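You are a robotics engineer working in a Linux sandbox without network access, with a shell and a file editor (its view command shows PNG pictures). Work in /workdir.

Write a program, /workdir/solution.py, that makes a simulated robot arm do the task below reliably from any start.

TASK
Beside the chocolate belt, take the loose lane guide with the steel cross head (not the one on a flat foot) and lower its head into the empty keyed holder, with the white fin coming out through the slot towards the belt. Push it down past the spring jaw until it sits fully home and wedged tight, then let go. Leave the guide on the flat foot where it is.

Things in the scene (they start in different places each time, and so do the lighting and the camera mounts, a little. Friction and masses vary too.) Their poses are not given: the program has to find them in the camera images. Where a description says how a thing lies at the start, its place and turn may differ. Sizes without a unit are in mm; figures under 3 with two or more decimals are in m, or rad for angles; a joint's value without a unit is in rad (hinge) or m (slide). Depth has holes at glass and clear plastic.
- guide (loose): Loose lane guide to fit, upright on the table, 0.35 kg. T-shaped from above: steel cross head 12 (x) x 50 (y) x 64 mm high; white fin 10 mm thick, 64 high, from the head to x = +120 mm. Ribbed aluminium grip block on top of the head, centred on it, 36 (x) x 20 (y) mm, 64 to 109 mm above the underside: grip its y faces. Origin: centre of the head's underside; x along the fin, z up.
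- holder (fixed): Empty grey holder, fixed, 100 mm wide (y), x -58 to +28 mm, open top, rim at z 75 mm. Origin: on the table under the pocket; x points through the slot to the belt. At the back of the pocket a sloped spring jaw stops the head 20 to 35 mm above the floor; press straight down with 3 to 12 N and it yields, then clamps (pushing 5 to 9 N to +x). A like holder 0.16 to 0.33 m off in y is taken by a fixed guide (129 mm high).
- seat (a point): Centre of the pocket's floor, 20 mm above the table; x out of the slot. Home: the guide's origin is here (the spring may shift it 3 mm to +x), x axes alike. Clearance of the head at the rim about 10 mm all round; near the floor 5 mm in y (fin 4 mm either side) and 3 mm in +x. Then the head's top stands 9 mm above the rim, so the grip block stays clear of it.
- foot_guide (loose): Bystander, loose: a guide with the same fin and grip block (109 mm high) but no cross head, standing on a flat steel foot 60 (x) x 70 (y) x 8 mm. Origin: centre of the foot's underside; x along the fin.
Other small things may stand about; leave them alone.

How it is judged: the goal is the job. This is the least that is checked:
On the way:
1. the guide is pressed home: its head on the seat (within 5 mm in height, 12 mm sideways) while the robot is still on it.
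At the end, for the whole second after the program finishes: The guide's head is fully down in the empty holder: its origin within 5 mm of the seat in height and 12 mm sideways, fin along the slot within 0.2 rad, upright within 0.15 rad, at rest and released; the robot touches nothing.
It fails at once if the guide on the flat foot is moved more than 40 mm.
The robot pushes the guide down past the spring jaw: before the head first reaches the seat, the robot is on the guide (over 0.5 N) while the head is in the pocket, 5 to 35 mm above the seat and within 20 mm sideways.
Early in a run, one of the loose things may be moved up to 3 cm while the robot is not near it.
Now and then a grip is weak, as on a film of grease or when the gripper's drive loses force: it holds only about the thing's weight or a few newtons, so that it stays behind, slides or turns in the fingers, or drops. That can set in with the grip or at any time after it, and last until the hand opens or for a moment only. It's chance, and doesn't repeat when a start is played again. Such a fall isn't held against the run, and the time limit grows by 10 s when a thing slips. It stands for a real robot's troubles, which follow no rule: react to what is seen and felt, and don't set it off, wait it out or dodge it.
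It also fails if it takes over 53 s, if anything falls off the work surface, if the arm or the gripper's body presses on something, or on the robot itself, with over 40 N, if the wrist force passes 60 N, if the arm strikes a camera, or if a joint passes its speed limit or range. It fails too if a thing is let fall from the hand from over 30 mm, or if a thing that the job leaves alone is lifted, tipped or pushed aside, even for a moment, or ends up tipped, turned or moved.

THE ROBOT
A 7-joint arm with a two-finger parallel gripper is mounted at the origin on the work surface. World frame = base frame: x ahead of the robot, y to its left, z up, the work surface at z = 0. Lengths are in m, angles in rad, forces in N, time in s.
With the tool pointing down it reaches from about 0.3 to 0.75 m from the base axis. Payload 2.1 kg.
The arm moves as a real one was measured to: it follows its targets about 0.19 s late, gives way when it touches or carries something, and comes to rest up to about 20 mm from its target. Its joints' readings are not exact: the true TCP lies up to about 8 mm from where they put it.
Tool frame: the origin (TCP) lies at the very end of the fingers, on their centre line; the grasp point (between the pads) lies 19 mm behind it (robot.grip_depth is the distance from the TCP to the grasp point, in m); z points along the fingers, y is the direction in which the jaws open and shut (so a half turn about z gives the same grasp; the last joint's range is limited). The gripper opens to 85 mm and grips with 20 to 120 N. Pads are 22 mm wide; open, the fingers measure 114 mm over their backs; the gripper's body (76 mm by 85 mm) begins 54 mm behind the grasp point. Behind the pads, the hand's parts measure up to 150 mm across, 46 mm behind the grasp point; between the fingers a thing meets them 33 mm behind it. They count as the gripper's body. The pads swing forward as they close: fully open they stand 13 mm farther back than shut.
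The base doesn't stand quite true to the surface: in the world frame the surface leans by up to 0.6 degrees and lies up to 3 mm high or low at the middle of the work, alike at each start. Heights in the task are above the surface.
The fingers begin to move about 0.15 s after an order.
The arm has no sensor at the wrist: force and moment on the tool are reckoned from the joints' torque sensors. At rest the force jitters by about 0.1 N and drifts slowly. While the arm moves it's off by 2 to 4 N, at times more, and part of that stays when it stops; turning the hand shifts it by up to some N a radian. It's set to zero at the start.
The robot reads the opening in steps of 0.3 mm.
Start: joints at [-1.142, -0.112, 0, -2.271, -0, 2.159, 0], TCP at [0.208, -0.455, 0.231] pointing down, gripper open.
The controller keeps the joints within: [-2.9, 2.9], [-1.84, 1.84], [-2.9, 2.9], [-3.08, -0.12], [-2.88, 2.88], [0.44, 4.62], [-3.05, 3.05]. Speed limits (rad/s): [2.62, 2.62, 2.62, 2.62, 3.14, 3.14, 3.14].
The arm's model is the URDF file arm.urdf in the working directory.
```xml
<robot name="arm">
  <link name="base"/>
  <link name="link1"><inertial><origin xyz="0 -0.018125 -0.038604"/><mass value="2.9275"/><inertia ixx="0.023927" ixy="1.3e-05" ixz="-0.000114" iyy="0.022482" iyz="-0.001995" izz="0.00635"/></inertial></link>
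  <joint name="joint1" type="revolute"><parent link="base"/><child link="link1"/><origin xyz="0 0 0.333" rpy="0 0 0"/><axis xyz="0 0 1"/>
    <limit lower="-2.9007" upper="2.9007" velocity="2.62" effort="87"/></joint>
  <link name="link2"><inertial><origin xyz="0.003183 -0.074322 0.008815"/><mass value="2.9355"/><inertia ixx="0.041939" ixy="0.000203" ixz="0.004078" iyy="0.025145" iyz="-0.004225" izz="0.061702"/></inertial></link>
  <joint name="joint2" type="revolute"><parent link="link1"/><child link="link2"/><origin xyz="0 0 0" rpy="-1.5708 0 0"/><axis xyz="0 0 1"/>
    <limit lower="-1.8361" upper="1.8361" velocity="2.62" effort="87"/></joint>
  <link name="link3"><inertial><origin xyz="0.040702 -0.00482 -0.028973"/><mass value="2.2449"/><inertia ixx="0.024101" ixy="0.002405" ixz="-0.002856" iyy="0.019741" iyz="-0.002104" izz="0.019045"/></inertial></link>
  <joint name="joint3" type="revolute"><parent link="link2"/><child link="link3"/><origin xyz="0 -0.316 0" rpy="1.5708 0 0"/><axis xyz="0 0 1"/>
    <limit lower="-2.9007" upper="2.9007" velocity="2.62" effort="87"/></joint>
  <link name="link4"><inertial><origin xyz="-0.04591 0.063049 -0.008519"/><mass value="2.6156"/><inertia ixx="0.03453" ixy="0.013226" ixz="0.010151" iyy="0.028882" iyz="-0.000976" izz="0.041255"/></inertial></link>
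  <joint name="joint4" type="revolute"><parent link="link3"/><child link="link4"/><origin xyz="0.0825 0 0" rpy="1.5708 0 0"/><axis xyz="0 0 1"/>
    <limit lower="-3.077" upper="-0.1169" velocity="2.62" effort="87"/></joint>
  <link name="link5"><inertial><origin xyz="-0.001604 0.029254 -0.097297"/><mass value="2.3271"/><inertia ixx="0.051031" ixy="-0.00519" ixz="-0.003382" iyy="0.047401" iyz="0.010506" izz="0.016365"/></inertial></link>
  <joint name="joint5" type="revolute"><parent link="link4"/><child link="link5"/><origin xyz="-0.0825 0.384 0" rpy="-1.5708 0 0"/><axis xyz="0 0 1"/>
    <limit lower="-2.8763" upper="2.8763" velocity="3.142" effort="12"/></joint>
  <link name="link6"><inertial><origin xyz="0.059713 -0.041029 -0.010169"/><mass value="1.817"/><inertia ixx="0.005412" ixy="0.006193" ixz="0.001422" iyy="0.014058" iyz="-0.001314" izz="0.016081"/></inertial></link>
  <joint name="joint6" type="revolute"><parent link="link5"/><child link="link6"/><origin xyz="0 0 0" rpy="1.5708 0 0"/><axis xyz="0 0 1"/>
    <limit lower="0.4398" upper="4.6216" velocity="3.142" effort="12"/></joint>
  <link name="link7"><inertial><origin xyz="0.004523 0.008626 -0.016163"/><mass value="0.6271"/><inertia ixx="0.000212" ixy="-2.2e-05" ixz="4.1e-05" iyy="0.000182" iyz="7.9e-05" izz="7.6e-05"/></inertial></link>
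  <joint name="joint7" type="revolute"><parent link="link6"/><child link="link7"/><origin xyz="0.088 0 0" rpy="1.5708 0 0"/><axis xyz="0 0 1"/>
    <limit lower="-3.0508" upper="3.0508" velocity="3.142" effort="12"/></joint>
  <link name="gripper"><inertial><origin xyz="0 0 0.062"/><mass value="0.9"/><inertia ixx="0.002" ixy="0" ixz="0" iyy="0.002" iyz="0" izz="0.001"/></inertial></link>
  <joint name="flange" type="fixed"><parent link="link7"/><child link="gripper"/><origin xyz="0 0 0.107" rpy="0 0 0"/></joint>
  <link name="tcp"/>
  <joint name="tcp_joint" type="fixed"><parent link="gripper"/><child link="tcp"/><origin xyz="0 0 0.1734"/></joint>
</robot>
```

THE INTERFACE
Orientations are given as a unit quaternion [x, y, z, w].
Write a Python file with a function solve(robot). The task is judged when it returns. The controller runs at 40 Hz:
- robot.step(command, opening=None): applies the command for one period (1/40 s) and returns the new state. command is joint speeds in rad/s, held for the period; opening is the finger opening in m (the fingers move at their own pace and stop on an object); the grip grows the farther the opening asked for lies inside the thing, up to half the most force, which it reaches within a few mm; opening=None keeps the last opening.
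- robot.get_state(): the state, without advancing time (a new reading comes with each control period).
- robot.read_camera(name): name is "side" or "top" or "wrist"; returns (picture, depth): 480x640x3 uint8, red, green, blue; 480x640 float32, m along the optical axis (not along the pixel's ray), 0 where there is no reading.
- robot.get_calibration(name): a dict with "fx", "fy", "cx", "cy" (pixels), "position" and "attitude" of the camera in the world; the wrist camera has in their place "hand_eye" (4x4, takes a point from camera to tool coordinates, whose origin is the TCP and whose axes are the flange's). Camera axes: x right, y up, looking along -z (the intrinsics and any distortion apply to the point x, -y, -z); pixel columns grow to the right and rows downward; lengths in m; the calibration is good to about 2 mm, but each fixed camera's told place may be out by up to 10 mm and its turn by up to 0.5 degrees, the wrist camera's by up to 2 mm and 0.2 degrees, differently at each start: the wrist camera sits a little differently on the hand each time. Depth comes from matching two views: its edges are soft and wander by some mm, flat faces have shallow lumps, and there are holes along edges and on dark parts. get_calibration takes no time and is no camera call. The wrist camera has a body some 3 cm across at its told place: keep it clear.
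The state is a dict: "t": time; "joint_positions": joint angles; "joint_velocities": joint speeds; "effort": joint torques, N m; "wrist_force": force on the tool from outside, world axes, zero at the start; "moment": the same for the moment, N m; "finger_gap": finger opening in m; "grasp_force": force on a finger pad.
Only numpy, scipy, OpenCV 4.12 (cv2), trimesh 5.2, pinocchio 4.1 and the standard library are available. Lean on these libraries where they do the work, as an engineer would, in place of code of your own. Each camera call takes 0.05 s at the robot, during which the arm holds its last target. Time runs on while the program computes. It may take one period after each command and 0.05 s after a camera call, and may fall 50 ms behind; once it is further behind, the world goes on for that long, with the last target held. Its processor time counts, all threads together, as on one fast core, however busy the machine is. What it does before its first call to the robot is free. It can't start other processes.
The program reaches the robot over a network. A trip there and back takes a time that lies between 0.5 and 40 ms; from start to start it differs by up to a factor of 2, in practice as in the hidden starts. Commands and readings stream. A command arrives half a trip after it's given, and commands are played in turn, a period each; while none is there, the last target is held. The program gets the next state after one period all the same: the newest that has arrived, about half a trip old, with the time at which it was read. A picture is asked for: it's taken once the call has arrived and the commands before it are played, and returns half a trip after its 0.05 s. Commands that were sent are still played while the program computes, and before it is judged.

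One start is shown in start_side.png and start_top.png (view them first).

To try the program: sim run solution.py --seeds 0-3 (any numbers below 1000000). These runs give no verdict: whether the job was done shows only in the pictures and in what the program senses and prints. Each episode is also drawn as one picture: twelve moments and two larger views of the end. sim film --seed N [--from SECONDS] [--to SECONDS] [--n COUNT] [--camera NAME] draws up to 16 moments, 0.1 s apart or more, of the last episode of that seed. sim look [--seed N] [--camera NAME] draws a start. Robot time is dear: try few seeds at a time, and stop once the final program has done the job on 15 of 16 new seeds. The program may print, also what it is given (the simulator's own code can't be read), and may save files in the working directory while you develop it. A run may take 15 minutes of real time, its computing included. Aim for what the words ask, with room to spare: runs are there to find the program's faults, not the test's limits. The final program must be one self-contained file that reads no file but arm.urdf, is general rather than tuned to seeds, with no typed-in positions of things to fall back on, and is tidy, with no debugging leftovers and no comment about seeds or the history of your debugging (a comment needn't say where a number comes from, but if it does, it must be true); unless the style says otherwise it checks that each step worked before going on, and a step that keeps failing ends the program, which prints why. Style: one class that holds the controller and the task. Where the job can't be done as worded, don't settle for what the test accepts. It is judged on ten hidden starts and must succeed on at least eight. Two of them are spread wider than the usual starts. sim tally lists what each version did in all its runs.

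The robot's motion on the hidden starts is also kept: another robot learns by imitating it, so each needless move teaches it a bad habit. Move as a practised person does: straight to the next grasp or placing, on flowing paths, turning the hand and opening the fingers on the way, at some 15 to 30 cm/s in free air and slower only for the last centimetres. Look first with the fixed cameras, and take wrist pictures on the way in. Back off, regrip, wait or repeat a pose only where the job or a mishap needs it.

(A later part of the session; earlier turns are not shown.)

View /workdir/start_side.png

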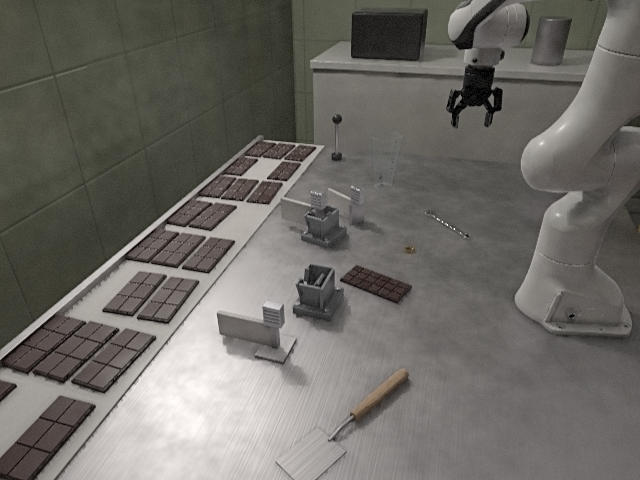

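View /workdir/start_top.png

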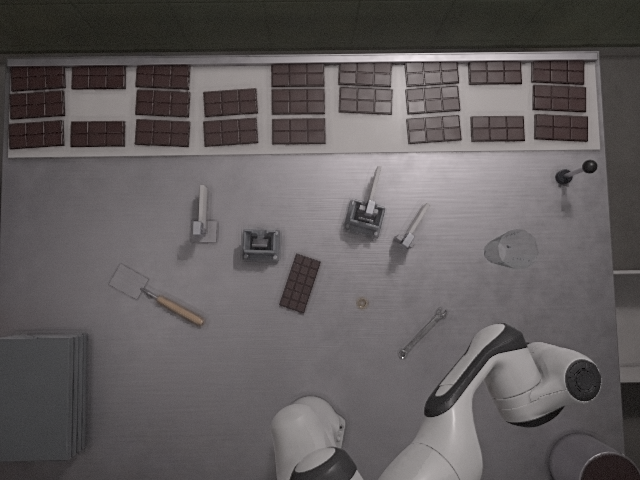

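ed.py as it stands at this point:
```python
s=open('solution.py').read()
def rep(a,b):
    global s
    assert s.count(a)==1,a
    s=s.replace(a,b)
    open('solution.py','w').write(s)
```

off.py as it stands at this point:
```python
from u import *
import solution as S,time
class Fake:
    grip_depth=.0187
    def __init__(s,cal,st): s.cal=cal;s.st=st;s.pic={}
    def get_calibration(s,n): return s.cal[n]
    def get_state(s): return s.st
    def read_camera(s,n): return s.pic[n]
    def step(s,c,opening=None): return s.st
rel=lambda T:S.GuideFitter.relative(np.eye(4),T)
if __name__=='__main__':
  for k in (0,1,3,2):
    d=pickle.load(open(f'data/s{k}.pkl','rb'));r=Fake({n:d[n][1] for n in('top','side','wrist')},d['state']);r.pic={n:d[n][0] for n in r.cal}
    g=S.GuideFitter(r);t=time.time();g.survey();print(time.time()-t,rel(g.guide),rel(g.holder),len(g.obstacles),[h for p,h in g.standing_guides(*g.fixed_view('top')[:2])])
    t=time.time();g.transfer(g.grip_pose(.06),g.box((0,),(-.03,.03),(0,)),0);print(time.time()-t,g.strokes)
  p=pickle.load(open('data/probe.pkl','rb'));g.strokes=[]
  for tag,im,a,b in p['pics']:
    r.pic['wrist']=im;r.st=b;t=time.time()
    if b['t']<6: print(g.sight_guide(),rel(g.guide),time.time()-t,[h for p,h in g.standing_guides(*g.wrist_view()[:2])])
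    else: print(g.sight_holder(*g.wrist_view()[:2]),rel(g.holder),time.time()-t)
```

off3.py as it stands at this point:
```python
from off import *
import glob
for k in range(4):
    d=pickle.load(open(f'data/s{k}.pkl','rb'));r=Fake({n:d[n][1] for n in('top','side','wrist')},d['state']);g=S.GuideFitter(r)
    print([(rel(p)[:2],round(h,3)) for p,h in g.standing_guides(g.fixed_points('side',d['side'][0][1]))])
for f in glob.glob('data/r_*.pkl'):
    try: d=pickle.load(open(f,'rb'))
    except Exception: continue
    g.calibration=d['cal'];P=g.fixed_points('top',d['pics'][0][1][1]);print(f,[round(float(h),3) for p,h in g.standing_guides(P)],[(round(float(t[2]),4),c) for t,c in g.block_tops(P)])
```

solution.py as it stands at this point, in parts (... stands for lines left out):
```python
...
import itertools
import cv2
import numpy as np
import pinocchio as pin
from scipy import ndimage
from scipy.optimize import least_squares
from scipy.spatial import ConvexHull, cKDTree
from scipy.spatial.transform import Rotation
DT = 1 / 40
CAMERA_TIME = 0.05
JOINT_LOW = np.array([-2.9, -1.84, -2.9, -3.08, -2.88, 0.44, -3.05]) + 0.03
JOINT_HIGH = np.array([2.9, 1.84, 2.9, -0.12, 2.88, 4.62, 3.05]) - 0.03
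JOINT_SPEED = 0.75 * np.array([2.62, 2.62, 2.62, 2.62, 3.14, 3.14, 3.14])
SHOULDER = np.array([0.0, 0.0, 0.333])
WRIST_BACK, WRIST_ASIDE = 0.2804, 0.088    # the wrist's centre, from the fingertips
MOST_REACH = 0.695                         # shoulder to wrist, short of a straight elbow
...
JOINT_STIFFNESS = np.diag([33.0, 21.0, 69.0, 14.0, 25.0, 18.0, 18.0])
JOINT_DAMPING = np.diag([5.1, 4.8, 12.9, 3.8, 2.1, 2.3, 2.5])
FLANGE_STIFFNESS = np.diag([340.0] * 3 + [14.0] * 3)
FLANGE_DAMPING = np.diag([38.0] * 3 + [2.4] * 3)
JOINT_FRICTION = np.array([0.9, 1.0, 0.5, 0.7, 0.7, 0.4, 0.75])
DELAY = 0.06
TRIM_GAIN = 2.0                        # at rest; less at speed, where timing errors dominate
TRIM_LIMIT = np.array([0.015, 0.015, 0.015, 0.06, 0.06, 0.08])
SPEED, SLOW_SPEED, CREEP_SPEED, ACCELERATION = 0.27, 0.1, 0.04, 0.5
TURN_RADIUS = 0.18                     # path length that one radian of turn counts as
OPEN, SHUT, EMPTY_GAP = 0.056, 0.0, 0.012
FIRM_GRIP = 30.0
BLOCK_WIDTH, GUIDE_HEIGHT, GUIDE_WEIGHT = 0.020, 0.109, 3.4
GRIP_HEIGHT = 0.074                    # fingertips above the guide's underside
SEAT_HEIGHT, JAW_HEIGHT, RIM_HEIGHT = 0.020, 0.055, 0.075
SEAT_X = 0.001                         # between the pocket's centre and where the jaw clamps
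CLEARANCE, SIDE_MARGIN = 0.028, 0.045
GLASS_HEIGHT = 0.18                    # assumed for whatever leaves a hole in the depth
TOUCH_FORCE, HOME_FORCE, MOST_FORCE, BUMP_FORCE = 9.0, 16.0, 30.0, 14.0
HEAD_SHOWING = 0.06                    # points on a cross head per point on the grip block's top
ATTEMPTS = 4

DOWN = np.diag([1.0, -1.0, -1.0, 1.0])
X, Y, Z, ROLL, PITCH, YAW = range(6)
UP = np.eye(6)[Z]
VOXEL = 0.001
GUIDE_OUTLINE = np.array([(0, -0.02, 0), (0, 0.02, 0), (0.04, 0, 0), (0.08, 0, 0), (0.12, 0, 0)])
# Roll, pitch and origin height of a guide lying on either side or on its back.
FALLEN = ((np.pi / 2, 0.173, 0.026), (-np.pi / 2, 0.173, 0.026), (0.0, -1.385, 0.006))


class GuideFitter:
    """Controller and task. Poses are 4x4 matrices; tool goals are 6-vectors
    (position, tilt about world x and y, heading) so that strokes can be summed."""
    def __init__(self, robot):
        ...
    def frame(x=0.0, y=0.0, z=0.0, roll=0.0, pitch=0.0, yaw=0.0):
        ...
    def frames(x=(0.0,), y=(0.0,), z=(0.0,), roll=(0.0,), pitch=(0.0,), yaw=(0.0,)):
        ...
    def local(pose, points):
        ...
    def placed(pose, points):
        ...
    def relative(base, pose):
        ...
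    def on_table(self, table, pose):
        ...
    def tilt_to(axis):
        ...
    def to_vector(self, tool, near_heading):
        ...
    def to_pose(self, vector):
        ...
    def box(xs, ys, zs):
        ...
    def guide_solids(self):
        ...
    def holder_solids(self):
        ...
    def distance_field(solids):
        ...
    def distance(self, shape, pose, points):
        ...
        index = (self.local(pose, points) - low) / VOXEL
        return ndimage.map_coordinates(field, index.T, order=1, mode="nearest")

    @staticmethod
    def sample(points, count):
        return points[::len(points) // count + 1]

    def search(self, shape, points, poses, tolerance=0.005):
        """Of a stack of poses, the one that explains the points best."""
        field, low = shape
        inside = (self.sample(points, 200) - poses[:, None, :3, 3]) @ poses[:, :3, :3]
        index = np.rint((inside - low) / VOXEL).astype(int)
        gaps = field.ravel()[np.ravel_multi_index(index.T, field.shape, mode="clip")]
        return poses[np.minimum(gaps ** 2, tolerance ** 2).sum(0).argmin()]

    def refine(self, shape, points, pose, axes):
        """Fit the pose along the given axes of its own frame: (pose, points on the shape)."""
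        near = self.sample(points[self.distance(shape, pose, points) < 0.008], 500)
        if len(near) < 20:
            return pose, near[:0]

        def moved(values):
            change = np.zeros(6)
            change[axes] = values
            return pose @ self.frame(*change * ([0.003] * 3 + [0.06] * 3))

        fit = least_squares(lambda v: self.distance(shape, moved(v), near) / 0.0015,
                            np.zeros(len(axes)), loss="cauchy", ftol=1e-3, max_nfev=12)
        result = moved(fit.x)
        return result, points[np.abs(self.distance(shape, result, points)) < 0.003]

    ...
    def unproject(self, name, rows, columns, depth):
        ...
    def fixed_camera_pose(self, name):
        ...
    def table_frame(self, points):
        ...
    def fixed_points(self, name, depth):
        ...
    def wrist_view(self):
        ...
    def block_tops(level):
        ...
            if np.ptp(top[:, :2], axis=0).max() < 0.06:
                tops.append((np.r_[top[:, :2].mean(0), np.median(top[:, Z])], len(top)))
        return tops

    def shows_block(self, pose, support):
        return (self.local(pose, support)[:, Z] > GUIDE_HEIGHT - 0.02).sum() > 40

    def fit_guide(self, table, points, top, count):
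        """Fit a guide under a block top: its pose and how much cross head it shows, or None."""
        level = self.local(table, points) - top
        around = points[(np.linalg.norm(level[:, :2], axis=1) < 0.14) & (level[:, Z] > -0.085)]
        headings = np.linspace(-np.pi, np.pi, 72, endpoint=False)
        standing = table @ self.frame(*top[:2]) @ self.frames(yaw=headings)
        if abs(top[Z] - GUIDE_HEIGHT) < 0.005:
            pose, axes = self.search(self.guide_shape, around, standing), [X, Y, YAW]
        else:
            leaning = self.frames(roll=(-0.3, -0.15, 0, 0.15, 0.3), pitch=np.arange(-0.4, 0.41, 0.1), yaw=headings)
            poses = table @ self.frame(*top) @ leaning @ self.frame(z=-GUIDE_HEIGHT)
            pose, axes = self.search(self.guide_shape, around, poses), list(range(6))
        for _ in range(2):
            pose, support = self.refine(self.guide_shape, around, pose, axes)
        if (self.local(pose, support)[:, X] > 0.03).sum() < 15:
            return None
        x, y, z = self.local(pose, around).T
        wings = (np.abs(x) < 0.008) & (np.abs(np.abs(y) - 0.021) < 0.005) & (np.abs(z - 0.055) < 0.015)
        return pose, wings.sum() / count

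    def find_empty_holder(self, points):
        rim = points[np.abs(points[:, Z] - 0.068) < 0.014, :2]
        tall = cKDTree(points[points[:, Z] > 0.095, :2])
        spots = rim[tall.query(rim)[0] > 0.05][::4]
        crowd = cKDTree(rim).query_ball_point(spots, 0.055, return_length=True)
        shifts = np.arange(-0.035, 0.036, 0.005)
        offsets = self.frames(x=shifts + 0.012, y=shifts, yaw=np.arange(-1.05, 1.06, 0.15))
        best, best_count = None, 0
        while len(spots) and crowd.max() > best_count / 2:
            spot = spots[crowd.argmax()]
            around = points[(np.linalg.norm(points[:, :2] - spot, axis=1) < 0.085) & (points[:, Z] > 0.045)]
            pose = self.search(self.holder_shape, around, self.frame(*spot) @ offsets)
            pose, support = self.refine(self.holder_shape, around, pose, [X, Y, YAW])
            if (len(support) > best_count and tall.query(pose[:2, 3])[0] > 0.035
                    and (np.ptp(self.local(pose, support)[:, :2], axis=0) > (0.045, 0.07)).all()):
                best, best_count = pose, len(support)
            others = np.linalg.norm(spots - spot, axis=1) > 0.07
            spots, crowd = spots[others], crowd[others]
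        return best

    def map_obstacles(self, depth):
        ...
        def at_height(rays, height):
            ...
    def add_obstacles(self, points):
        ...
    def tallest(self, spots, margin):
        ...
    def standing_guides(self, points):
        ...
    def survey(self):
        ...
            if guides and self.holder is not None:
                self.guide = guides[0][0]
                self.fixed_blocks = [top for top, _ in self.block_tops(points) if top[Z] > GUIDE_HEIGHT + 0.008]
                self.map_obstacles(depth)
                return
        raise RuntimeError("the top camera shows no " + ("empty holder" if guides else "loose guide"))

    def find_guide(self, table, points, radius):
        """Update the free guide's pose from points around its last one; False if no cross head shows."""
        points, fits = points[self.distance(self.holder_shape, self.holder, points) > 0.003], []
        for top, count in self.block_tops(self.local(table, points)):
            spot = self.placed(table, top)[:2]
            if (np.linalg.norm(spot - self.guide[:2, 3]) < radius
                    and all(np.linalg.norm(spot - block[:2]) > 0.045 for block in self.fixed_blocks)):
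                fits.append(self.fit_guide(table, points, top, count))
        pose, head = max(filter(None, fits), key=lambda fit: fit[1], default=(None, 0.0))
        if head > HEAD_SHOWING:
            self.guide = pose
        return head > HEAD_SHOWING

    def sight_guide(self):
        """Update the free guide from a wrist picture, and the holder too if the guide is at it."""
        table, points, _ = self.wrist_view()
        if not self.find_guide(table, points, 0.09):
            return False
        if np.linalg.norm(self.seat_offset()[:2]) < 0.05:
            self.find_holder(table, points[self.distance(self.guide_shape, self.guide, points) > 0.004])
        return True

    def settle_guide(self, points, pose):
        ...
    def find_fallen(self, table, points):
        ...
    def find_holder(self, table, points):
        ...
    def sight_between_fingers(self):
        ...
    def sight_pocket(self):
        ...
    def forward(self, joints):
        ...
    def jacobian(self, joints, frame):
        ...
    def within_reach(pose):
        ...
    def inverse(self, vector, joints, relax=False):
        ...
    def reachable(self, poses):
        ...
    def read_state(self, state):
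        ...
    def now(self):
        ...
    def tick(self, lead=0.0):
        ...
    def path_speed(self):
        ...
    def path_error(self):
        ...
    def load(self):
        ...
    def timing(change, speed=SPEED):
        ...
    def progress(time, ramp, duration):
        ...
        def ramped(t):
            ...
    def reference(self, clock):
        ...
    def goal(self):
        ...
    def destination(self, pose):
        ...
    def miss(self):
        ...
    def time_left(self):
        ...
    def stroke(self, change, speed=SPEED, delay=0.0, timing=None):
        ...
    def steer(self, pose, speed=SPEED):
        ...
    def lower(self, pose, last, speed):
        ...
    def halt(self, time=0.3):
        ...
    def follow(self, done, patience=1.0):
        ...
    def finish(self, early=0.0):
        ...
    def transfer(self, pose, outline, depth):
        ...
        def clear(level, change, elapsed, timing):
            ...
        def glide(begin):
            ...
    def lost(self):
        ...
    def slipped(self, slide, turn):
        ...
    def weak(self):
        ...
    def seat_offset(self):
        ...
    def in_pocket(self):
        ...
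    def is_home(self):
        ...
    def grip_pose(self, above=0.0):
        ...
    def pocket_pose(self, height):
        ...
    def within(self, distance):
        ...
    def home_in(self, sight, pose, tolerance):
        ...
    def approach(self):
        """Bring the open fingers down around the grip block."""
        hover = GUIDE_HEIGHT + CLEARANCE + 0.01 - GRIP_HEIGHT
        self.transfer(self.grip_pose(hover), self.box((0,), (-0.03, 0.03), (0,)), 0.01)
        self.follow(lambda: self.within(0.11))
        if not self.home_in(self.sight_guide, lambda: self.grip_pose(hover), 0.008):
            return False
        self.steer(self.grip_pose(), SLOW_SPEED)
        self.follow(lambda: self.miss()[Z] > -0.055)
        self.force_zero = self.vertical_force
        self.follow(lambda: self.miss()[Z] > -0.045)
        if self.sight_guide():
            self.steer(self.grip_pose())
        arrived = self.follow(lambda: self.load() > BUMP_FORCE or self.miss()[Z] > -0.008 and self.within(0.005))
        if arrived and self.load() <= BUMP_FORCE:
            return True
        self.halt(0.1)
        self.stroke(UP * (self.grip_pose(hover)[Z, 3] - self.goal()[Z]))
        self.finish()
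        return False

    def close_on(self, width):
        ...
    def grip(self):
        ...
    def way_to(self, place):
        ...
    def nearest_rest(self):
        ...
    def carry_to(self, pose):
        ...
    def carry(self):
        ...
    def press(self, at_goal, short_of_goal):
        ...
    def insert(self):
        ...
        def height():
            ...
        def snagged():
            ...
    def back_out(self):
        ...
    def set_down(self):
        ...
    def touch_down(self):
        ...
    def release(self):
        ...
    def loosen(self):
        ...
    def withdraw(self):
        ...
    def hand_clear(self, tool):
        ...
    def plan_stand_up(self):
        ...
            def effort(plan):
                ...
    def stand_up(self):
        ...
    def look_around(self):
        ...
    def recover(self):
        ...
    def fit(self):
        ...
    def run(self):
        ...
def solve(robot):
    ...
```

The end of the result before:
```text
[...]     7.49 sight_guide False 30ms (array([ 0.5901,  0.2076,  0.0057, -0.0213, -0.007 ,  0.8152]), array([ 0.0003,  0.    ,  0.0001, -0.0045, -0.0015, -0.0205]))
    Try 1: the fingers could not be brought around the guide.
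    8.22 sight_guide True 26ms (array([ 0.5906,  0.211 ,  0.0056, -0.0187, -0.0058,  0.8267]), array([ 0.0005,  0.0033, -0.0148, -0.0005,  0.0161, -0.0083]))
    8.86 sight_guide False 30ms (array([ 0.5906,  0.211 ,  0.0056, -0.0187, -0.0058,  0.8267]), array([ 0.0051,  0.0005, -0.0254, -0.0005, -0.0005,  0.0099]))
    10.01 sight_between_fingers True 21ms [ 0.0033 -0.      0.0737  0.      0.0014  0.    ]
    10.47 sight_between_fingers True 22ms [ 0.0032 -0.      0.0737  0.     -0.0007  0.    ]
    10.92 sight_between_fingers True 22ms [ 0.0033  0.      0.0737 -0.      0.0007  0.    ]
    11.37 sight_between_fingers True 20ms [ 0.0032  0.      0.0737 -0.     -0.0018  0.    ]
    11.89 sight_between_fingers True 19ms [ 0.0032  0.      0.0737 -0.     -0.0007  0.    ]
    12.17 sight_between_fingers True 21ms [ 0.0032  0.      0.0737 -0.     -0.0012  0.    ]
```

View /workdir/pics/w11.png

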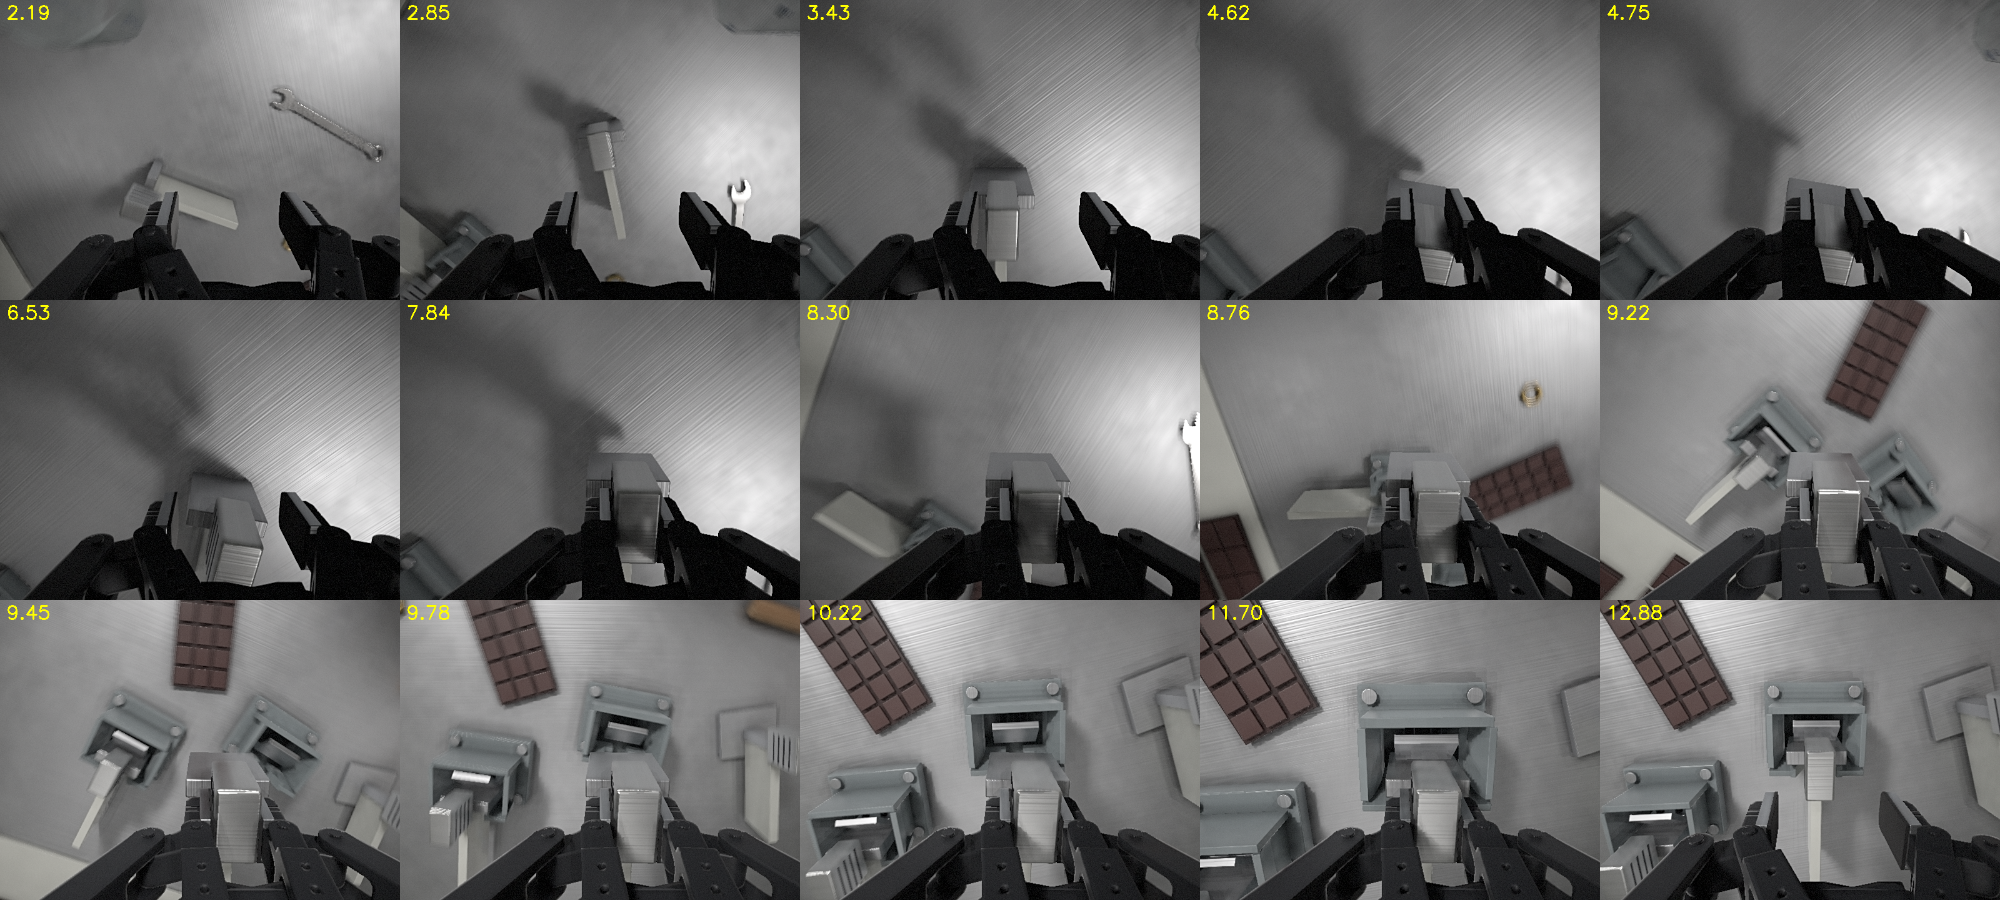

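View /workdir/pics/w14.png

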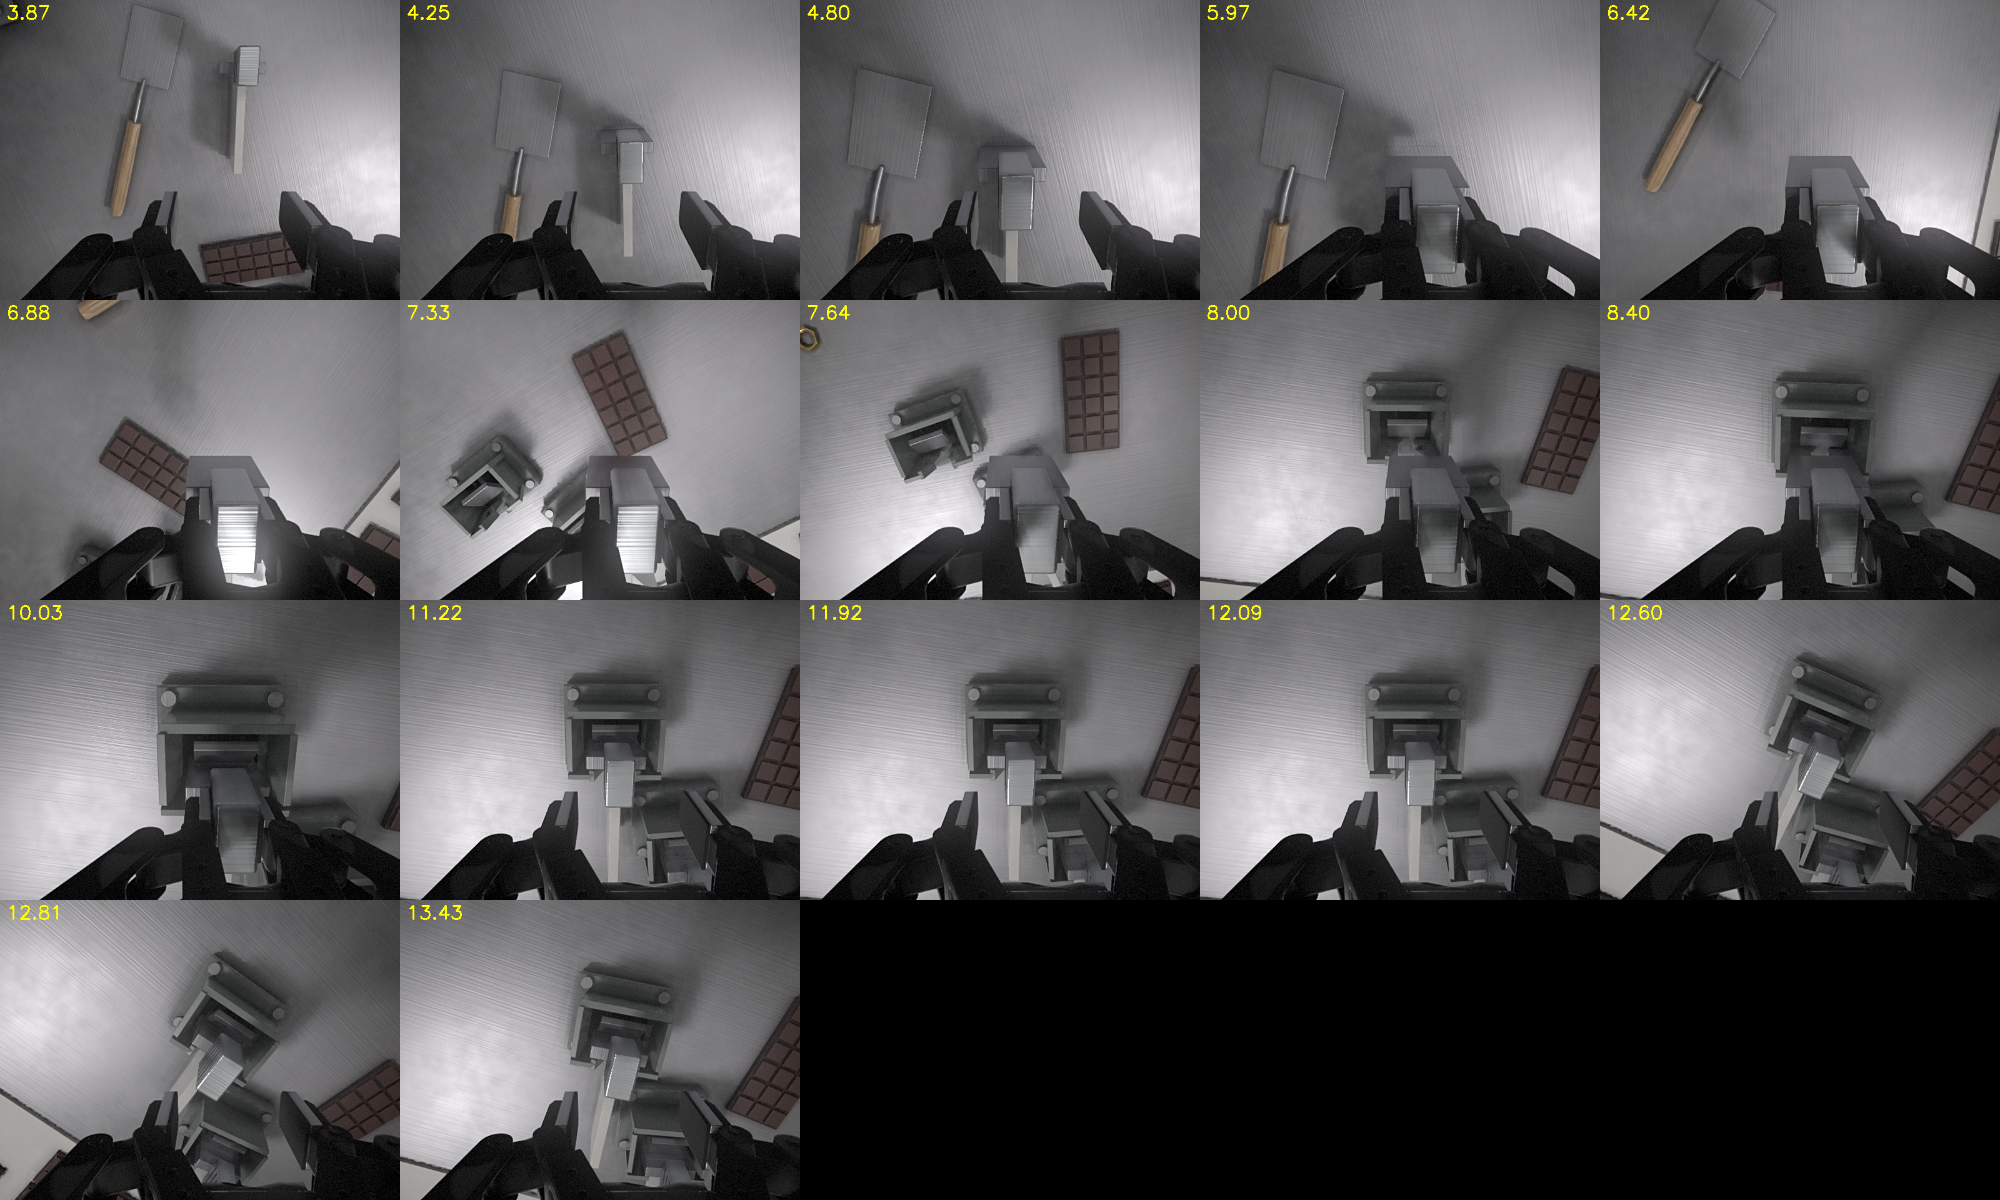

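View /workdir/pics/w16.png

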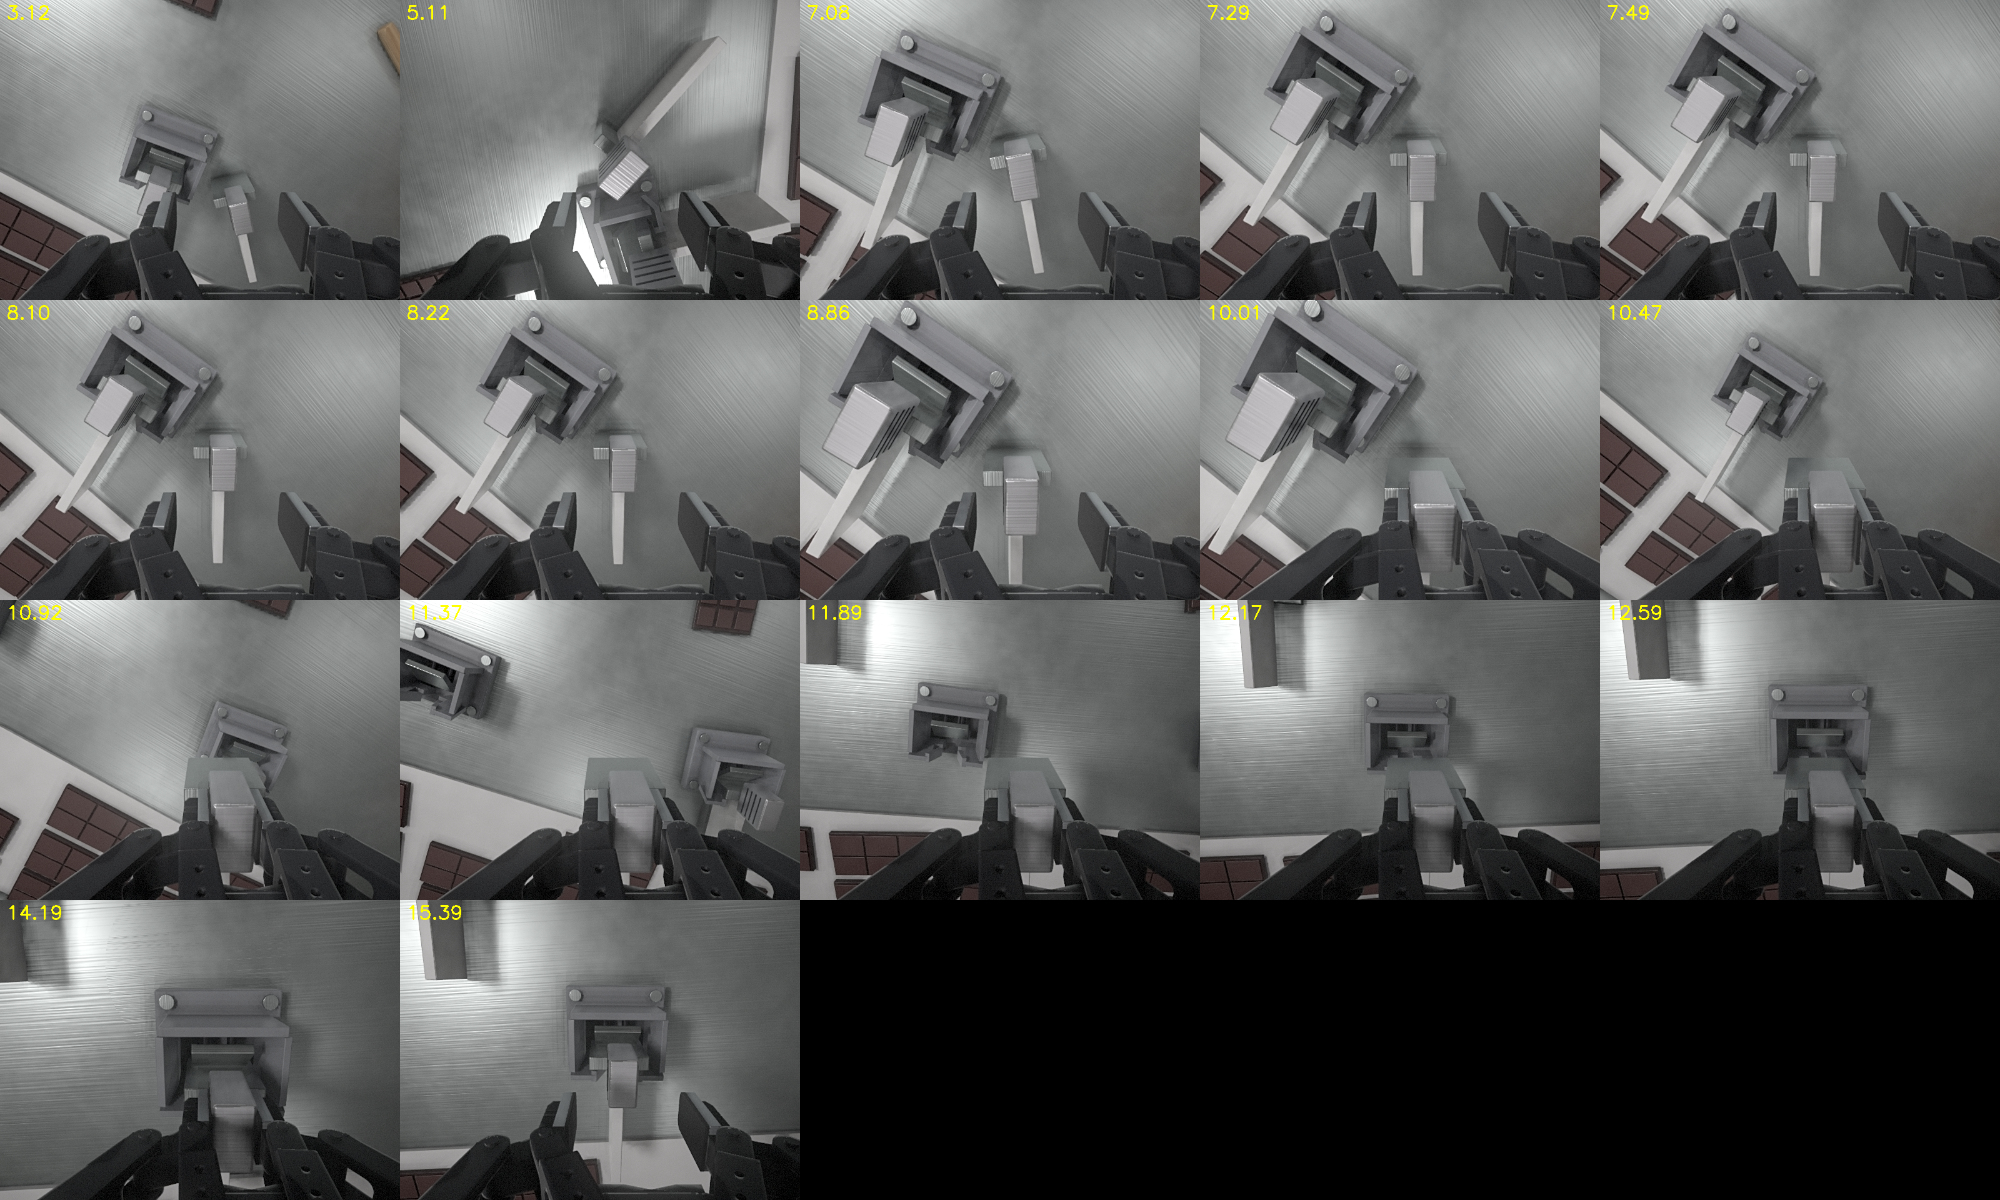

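```bash
cd /workdir; python3 - <<'E'
from ed import rep
import ed
def between(a,b,new):
    s=ed.s;i=s.index(a);j=s.index(b,i);rep(s[i:j],new)
between("    def search(self","    def refine",'''    def search(self, shape, points, poses, tolerance=0.005, halo=0.0):
        """Of a stack of poses, the one with most points on the shape and fewest in a halo around it."""
        field, low = shape
        inside = (self.sample(points, max(200, 150000 // len(poses))) - poses[:, None, :3, 3]) @ poses[:, :3, :3]
        index = np.rint((inside - low) / VOXEL).astype(int)
        gaps = field.ravel()[np.ravel_multi_index(index.T, field.shape, mode="clip")]
        scores = np.maximum(1 - (gaps / tolerance) ** 2, 0) - 0.5 * ((gaps > tolerance) & (gaps < halo))
        return poses[scores.sum(0).argmax()]

''')
between("    def fit_guide(self","    def find_empty_holder",'''    def fit_guide(self, table, points, top, count, headings=ALL_HEADINGS, least_fin=15):
        """Fit a guide under a block top: its pose and how much cross head it shows, or None."""
        level = self.local(table, points) - top
        around = points[(np.linalg.norm(level[:, :2], axis=1) < 0.14) & (level[:, Z] > -0.075)]
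        if abs(top[Z] - GUIDE_HEIGHT) < 0.005:
            poses, axes = table @ self.frame(*top[:2]) @ self.frames(yaw=headings), [X, Y, YAW]
        else:
            leaning = self.frames(roll=(-0.3, -0.15, 0, 0.15, 0.3), pitch=np.arange(-0.4, 0.41, 0.1), yaw=headings)
            poses, axes = table @ self.frame(*top) @ leaning @ self.frame(z=-GUIDE_HEIGHT), list(range(6))
        pose = self.search(self.guide_shape, around, poses, halo=0.018)
        for _ in range(2):
            pose, support = self.refine(self.guide_shape, around, pose, axes)
        if (self.local(pose, support)[:, X] > 0.03).sum() < least_fin:
            return None
        x, y, z = self.local(pose, around).T
        wings = (np.abs(x) < 0.008) & (np.abs(np.abs(y) - 0.021) < 0.005) & (np.abs(z - 0.055) < 0.015)
        return pose, wings.sum() / count

''')
rep("VOXEL = 0.001\n","VOXEL = 0.001\nALL_HEADINGS = np.linspace(-np.pi, np.pi, 90, endpoint=False)\n")
rep("def find_guide(self, table, points, radius):","def find_guide(self, table, points, radius, **fitting):")
rep("fits.append(self.fit_guide(table, points, top, count))","fits.append(self.fit_guide(table, points, top, count, **fitting))")
rep('''    def sight_guide(self):''','''    def sight_guide(self, least_fin=15):''')
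rep('''        if not self.find_guide(table, points, 0.09):
''','''        headings = self.relative(table, self.guide)[YAW] + np.linspace(-0.42, 0.42, 13)
        if not self.find_guide(table, points, 0.09, headings=headings, least_fin=least_fin):
''')
rep('''        if self.sight_guide():
            self.steer(self.grip_pose())
''','''        if self.sight_guide(least_fin=0):          # this close, the hand may hide the fin
            self.steer(self.grip_pose())
''')
E
cat > off5.py <<'E'
from off import *
import glob,sys
g=None
for f in sorted(glob.glob('data/r_*.pkl')):
    d=pickle.load(open(f,'rb'));r=Fake(d['cal'],d['pics'][0][2]);r.pic['top']=d['pics'][0][1]
    if g is None: g0=S.GuideFitter(r);S.GuideFitter.distance_field=staticmethod(lambda s:None)
    g=S.GuideFitter(r);g.guide_shape,g.holder_shape=g0.guide_shape,g0.holder_shape;g.survey();print(f,rel(g.guide)[[0,1,5]],rel(g.holder)[[0,1,5]])
    held=False;o=[]
    for n,im,a,b in d['pics'][1:]:
        if n!='wrist':continue
        r.pic[n]=im;r.st=b;g.read_state(b);t=time.time()
        if b['finger_gap']<.03:
            held=True;g.held=S.DOWN@g.frame(z=-.071)
            if np.linalg.norm(g.tool[:2,3]-g.holder[:2,3])<.06: g.sight_pocket()
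            g.held=None;continue
        if held and np.linalg.norm(g.guide[:2,3]-g.holder[:2,3])>.05: break
        ok=g.sight_guide(0 if g.tool[2,3]<.12 and not held else 15);dt=time.time()-t;p=rel(g.guide);tb,P,_=g.wrist_view();so=g.seat_offset();g2=g.guide;w=g.find_guide(tb,P,.25);dy=g.relative(g2,g.guide)[5];g.guide=g2
        print('    %.2f'%b['t'],ok,so if held else p[[0,1,5]],'%.0fms'%(dt*1e3),'wide',w,round(dy,2))
E
OMP_NUM_THREADS=1 python3 off5.py
```

```text
data/r_113d.pkl [ 0.5425 -0.2415 -1.4605] [ 0.5638  0.1979 -0.0999]
    1.70 True [ 0.5527 -0.2359 -1.4575] 15ms wide True -0.0
    2.00 True [ 0.5479 -0.2408 -1.449 ] 14ms wide True -0.0
    2.56 True [ 0.5438 -0.2422 -1.4443] 16ms wide True -0.0
    7.04 True [ 0.0019  0.0019 -0.0003  0.0011  0.0003  0.0031] 43ms wide True -0.01
    7.26 True [ 0.0049  0.0012 -0.0003 -0.0059  0.0008  0.0181] 44ms wide True -0.01
    7.56 True [ 0.004   0.0004 -0.0003  0.007  -0.001  -0.0038] 41ms wide True 0.0
    8.15 True [ 0.0019  0.0003 -0.0003 -0.0141  0.0013 -0.0002] 43ms wide True -0.0
    11.18 True [ 0.0023  0.0021 -0.0001 -0.0037  0.0023  0.0042] 43ms wide True 0.0
data/r_3c06.pkl [0.585  0.223  0.7888] [ 0.5993 -0.2693 -0.064 ]
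    3.12 True [0.5956 0.2217 0.8752] 16ms wide True 0.0
    5.11 True [0.5904 0.2073 0.7505] 20ms wide True 0.0
    7.08 True [0.5918 0.2098 0.8815] 20ms wide True 0.0
    7.29 True [0.5905 0.2109 0.8469] 18ms wide True -0.0
    7.49 True [0.591  0.2106 0.8231] 19ms wide True -0.0
    8.10 True [0.5901 0.2108 0.8249] 18ms wide True 0.0
    8.22 True [0.5903 0.211  0.826 ] 19ms wide True -0.0
    8.86 True [0.5902 0.2119 0.8258] 23ms wide True 0.0
    15.39 True [ 0.0021  0.0016  0.0002  0.0009  0.0042 -0.0026] 43ms wide True -0.0
data/r_57b6.pkl [ 0.461  -0.3451 -0.0276] [ 0.6382  0.2293 -0.2064]
    1.24 True [ 0.4792 -0.3426  0.0499] 16ms wide True -0.0
    1.60 True [ 0.4758 -0.3548 -0.0023] 13ms wide True -0.0
    2.16 True [ 0.4687 -0.3536 -0.0184] 14ms wide True 0.0
data/r_629b.pkl [ 0.5384  0.385  -2.8874] [ 0.6064 -0.1661 -0.0131]
    3.57 True [ 0.5688  0.4004 -2.8141] 14ms wide True 0.0
    3.98 True [ 0.5783  0.3837 -2.8842] 14ms wide True 0.02
    4.53 True [ 0.5697  0.381  -2.8834] 13ms wide True -0.0
data/r_647e.pkl [0.4634 0.2352 0.4705] [0.4821 0.1124 0.1253]
    2.94 True [0.487  0.2522 0.5362] 17ms wide True -0.0
    3.33 True [0.4912 0.2472 0.533 ] 15ms wide True -0.0
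    3.88 True [0.4853 0.2432 0.5123] 18ms wide True -0.0
    6.79 True [ 0.0048 -0.0039 -0.0001 -0.0156  0.0011  0.04  ] 44ms wide True -0.02
    6.99 True [ 0.0045  0.     -0.0001 -0.0036  0.0008  0.0285] 41ms wide True 0.01
    7.58 True [ 0.0023 -0.0002 -0.0002  0.0007 -0.0003  0.0009] 45ms wide True 0.0
    10.70 True [ 0.0042 -0.0012 -0.0001 -0.006   0.0007 -0.0405] 40ms wide True 0.01
data/r_7eb6.pkl [ 0.5887 -0.3363 -2.3375] [ 0.5948 -0.0484  0.1598]
    1.52 True [ 0.6066 -0.355  -2.3382] 17ms wide True 0.0
    1.88 True [ 0.5985 -0.3589 -2.2986] 14ms wide True -0.0
    2.42 True [ 0.5933 -0.3558 -2.2899] 14ms wide True 0.0
    7.99 True [ 0.0032 -0.0026 -0.0001 -0.0076  0.0005  0.0115] 45ms wide True -0.0
data/r_b9f5.pkl [ 0.4683 -0.2216 -1.0442] [ 0.6477  0.0188 -0.1323]
    1.52 True [ 0.4834 -0.224  -0.9705] 14ms wide True -0.0
    1.82 True [ 0.4819 -0.2312 -0.9713] 16ms wide True -0.0
    2.35 True [ 0.4768 -0.2314 -0.9807] 18ms wide True 0.0
data/r_c228.pkl [ 0.5347 -0.2862 -1.5366] [ 0.6635  0.0907 -0.1245]
    1.57 True [ 0.5448 -0.2901 -1.5444] 15ms wide True -0.0
    1.86 True [ 0.5407 -0.2937 -1.5337] 14ms wide True -0.0
    2.41 True [ 0.5346 -0.2934 -1.5289] 14ms wide True 0.0
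    8.52 True [ 0.004  -0.0059  0.0001  0.0004  0.0027 -0.0278] 43ms wide True -0.0
data/r_c2fe.pkl [ 0.572   0.2227 -0.209 ] [ 0.5379 -0.1999 -0.105 ]
    3.06 True [ 0.5811  0.2328 -0.1898] 15ms wide True -0.0
    3.40 True [ 0.5812  0.2239 -0.1994] 14ms wide True 0.0
    3.94 True [ 0.5763  0.221  -0.2091] 14ms wide True 0.0
data/r_c43f.pkl [0.5013 0.2725 1.1966] [ 0.5787 -0.0646 -0.1235]
    3.17 True [0.4911 0.2471 1.2343] 16ms wide True 0.0
    3.38 True [0.4908 0.2374 1.223 ] 15ms wide True 0.0
    3.96 True [0.486  0.2346 1.1912] 20ms wide True -0.01
    9.76 True [ 0.004   0.001  -0.0001 -0.0015  0.0019  0.0196] 41ms wide True 0.0
data/r_c64f.pkl [ 0.5816 -0.2435 -2.4687] [ 0.4759  0.0356 -0.1206]
    1.63 True [ 0.6043 -0.2412 -2.4873] 14ms wide True 0.0
    2.00 True [ 0.5986 -0.2432 -2.4734] 16ms wide True 0.02
    2.54 True [ 0.593  -0.2438 -2.441 ] 18ms wide True 0.0
    7.94 True [ 0.0019 -0.0039 -0.0004 -0.0023 -0.0008  0.008 ] 43ms wide True -0.01
data/r_c6b7.pkl [ 0.5529  0.4012 -0.7509] [ 0.5055 -0.0608 -0.1165]
    3.66 True [ 0.5527  0.4103 -0.7444] 14ms wide True 0.0
    3.99 True [ 0.5497  0.4043 -0.7511] 14ms wide True 0.0
    4.55 True [ 0.5477  0.4001 -0.7427] 15ms wide True -0.0
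    10.86 True [ 0.0021 -0.0016  0.0001 -0.0035  0.0012  0.007 ] 41ms wide True -0.0
data/r_c7c0.pkl [ 0.5662  0.4229 -0.4376] [ 0.5047  0.154  -0.1868]
    3.57 True [ 0.5767  0.4145 -0.3999] 17ms wide True 0.0
    3.81 True [ 0.5764  0.4082 -0.3959] 14ms wide True -0.0
    4.36 True [ 0.5708  0.4041 -0.4071] 14ms wide True -0.0
    9.30 True [ 0.003   0.0002 -0.     -0.0007  0.0021 -0.0003] 41ms wide True 0.0
data/r_d3ab.pkl [ 0.472   0.4864 -1.8926] [ 0.4773 -0.005   0.1556]
    3.87 True [ 0.5083  0.4822 -1.851 ] 15ms wide True -0.0
    4.25 True [ 0.5096  0.4706 -1.8353] 15ms wide True -0.0
    4.80 True [ 0.5016  0.4689 -1.8382] 15ms wide True 0.0
    11.22 True [ 0.0042 -0.0005 -0.     -0.0072  0.0019 -0.047 ] 44ms wide True 0.01
    11.92 True [ 0.0025  0.0006 -0.0001 -0.0029  0.0005  0.0077] 45ms wide True 0.0
    12.09 True [0.0019 0.0001 0.     0.0025 0.0017 0.0076] 40ms wide True -0.0
    12.60 True [ 0.0019  0.0011  0.0001  0.0113  0.0029 -0.0021] 45ms wide True 0.0
    12.81 True [ 0.0038 -0.0015 -0.0001 -0.0088  0.002  -0.0249] 47ms wide True -0.0
    13.43 True [ 0.0037  0.0011 -0.0001  0.01    0.0021 -0.0307] 43ms wide True 0.0
data/r_d650.pkl [0.4902 0.3648 0.7821] [ 0.5733 -0.0931 -0.104 ]
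    3.43 True [0.4864 0.3683 0.8269] 15ms wide True 0.0
    3.69 True [0.4864 0.362  0.8171] 13ms wide True -0.0
    4.25 True [0.4828 0.3568 0.795 ] 14ms wide True -0.0
data/r_dc8c.pkl [ 0.4718 -0.3129  2.4753] [ 0.4581  0.1164 -0.1592]
    2.19 True [ 0.4859 -0.3078  2.5542] 13ms wide True -0.0
    2.85 True [ 0.4878 -0.3163  2.5617] 12ms wide True -0.02
    3.43 True [ 0.4778 -0.2959  2.1793] 13ms wide False 0.0
data/r_ef75.pkl [ 0.6488 -0.3057  2.3395] [ 0.5029 -0.1128  0.1557]
    2.40 True [ 0.6676 -0.2969  2.4527] 14ms wide True -0.0
    2.84 True [ 0.6673 -0.3069  2.4016] 13ms wide True 0.0
    3.36 True [ 0.6628 -0.3071  2.3818] 14ms wide True -0.0
    9.17 True [ 0.0021 -0.0008 -0.0001 -0.0031  0.0007 -0.0081] 38ms wide True -0.0
```

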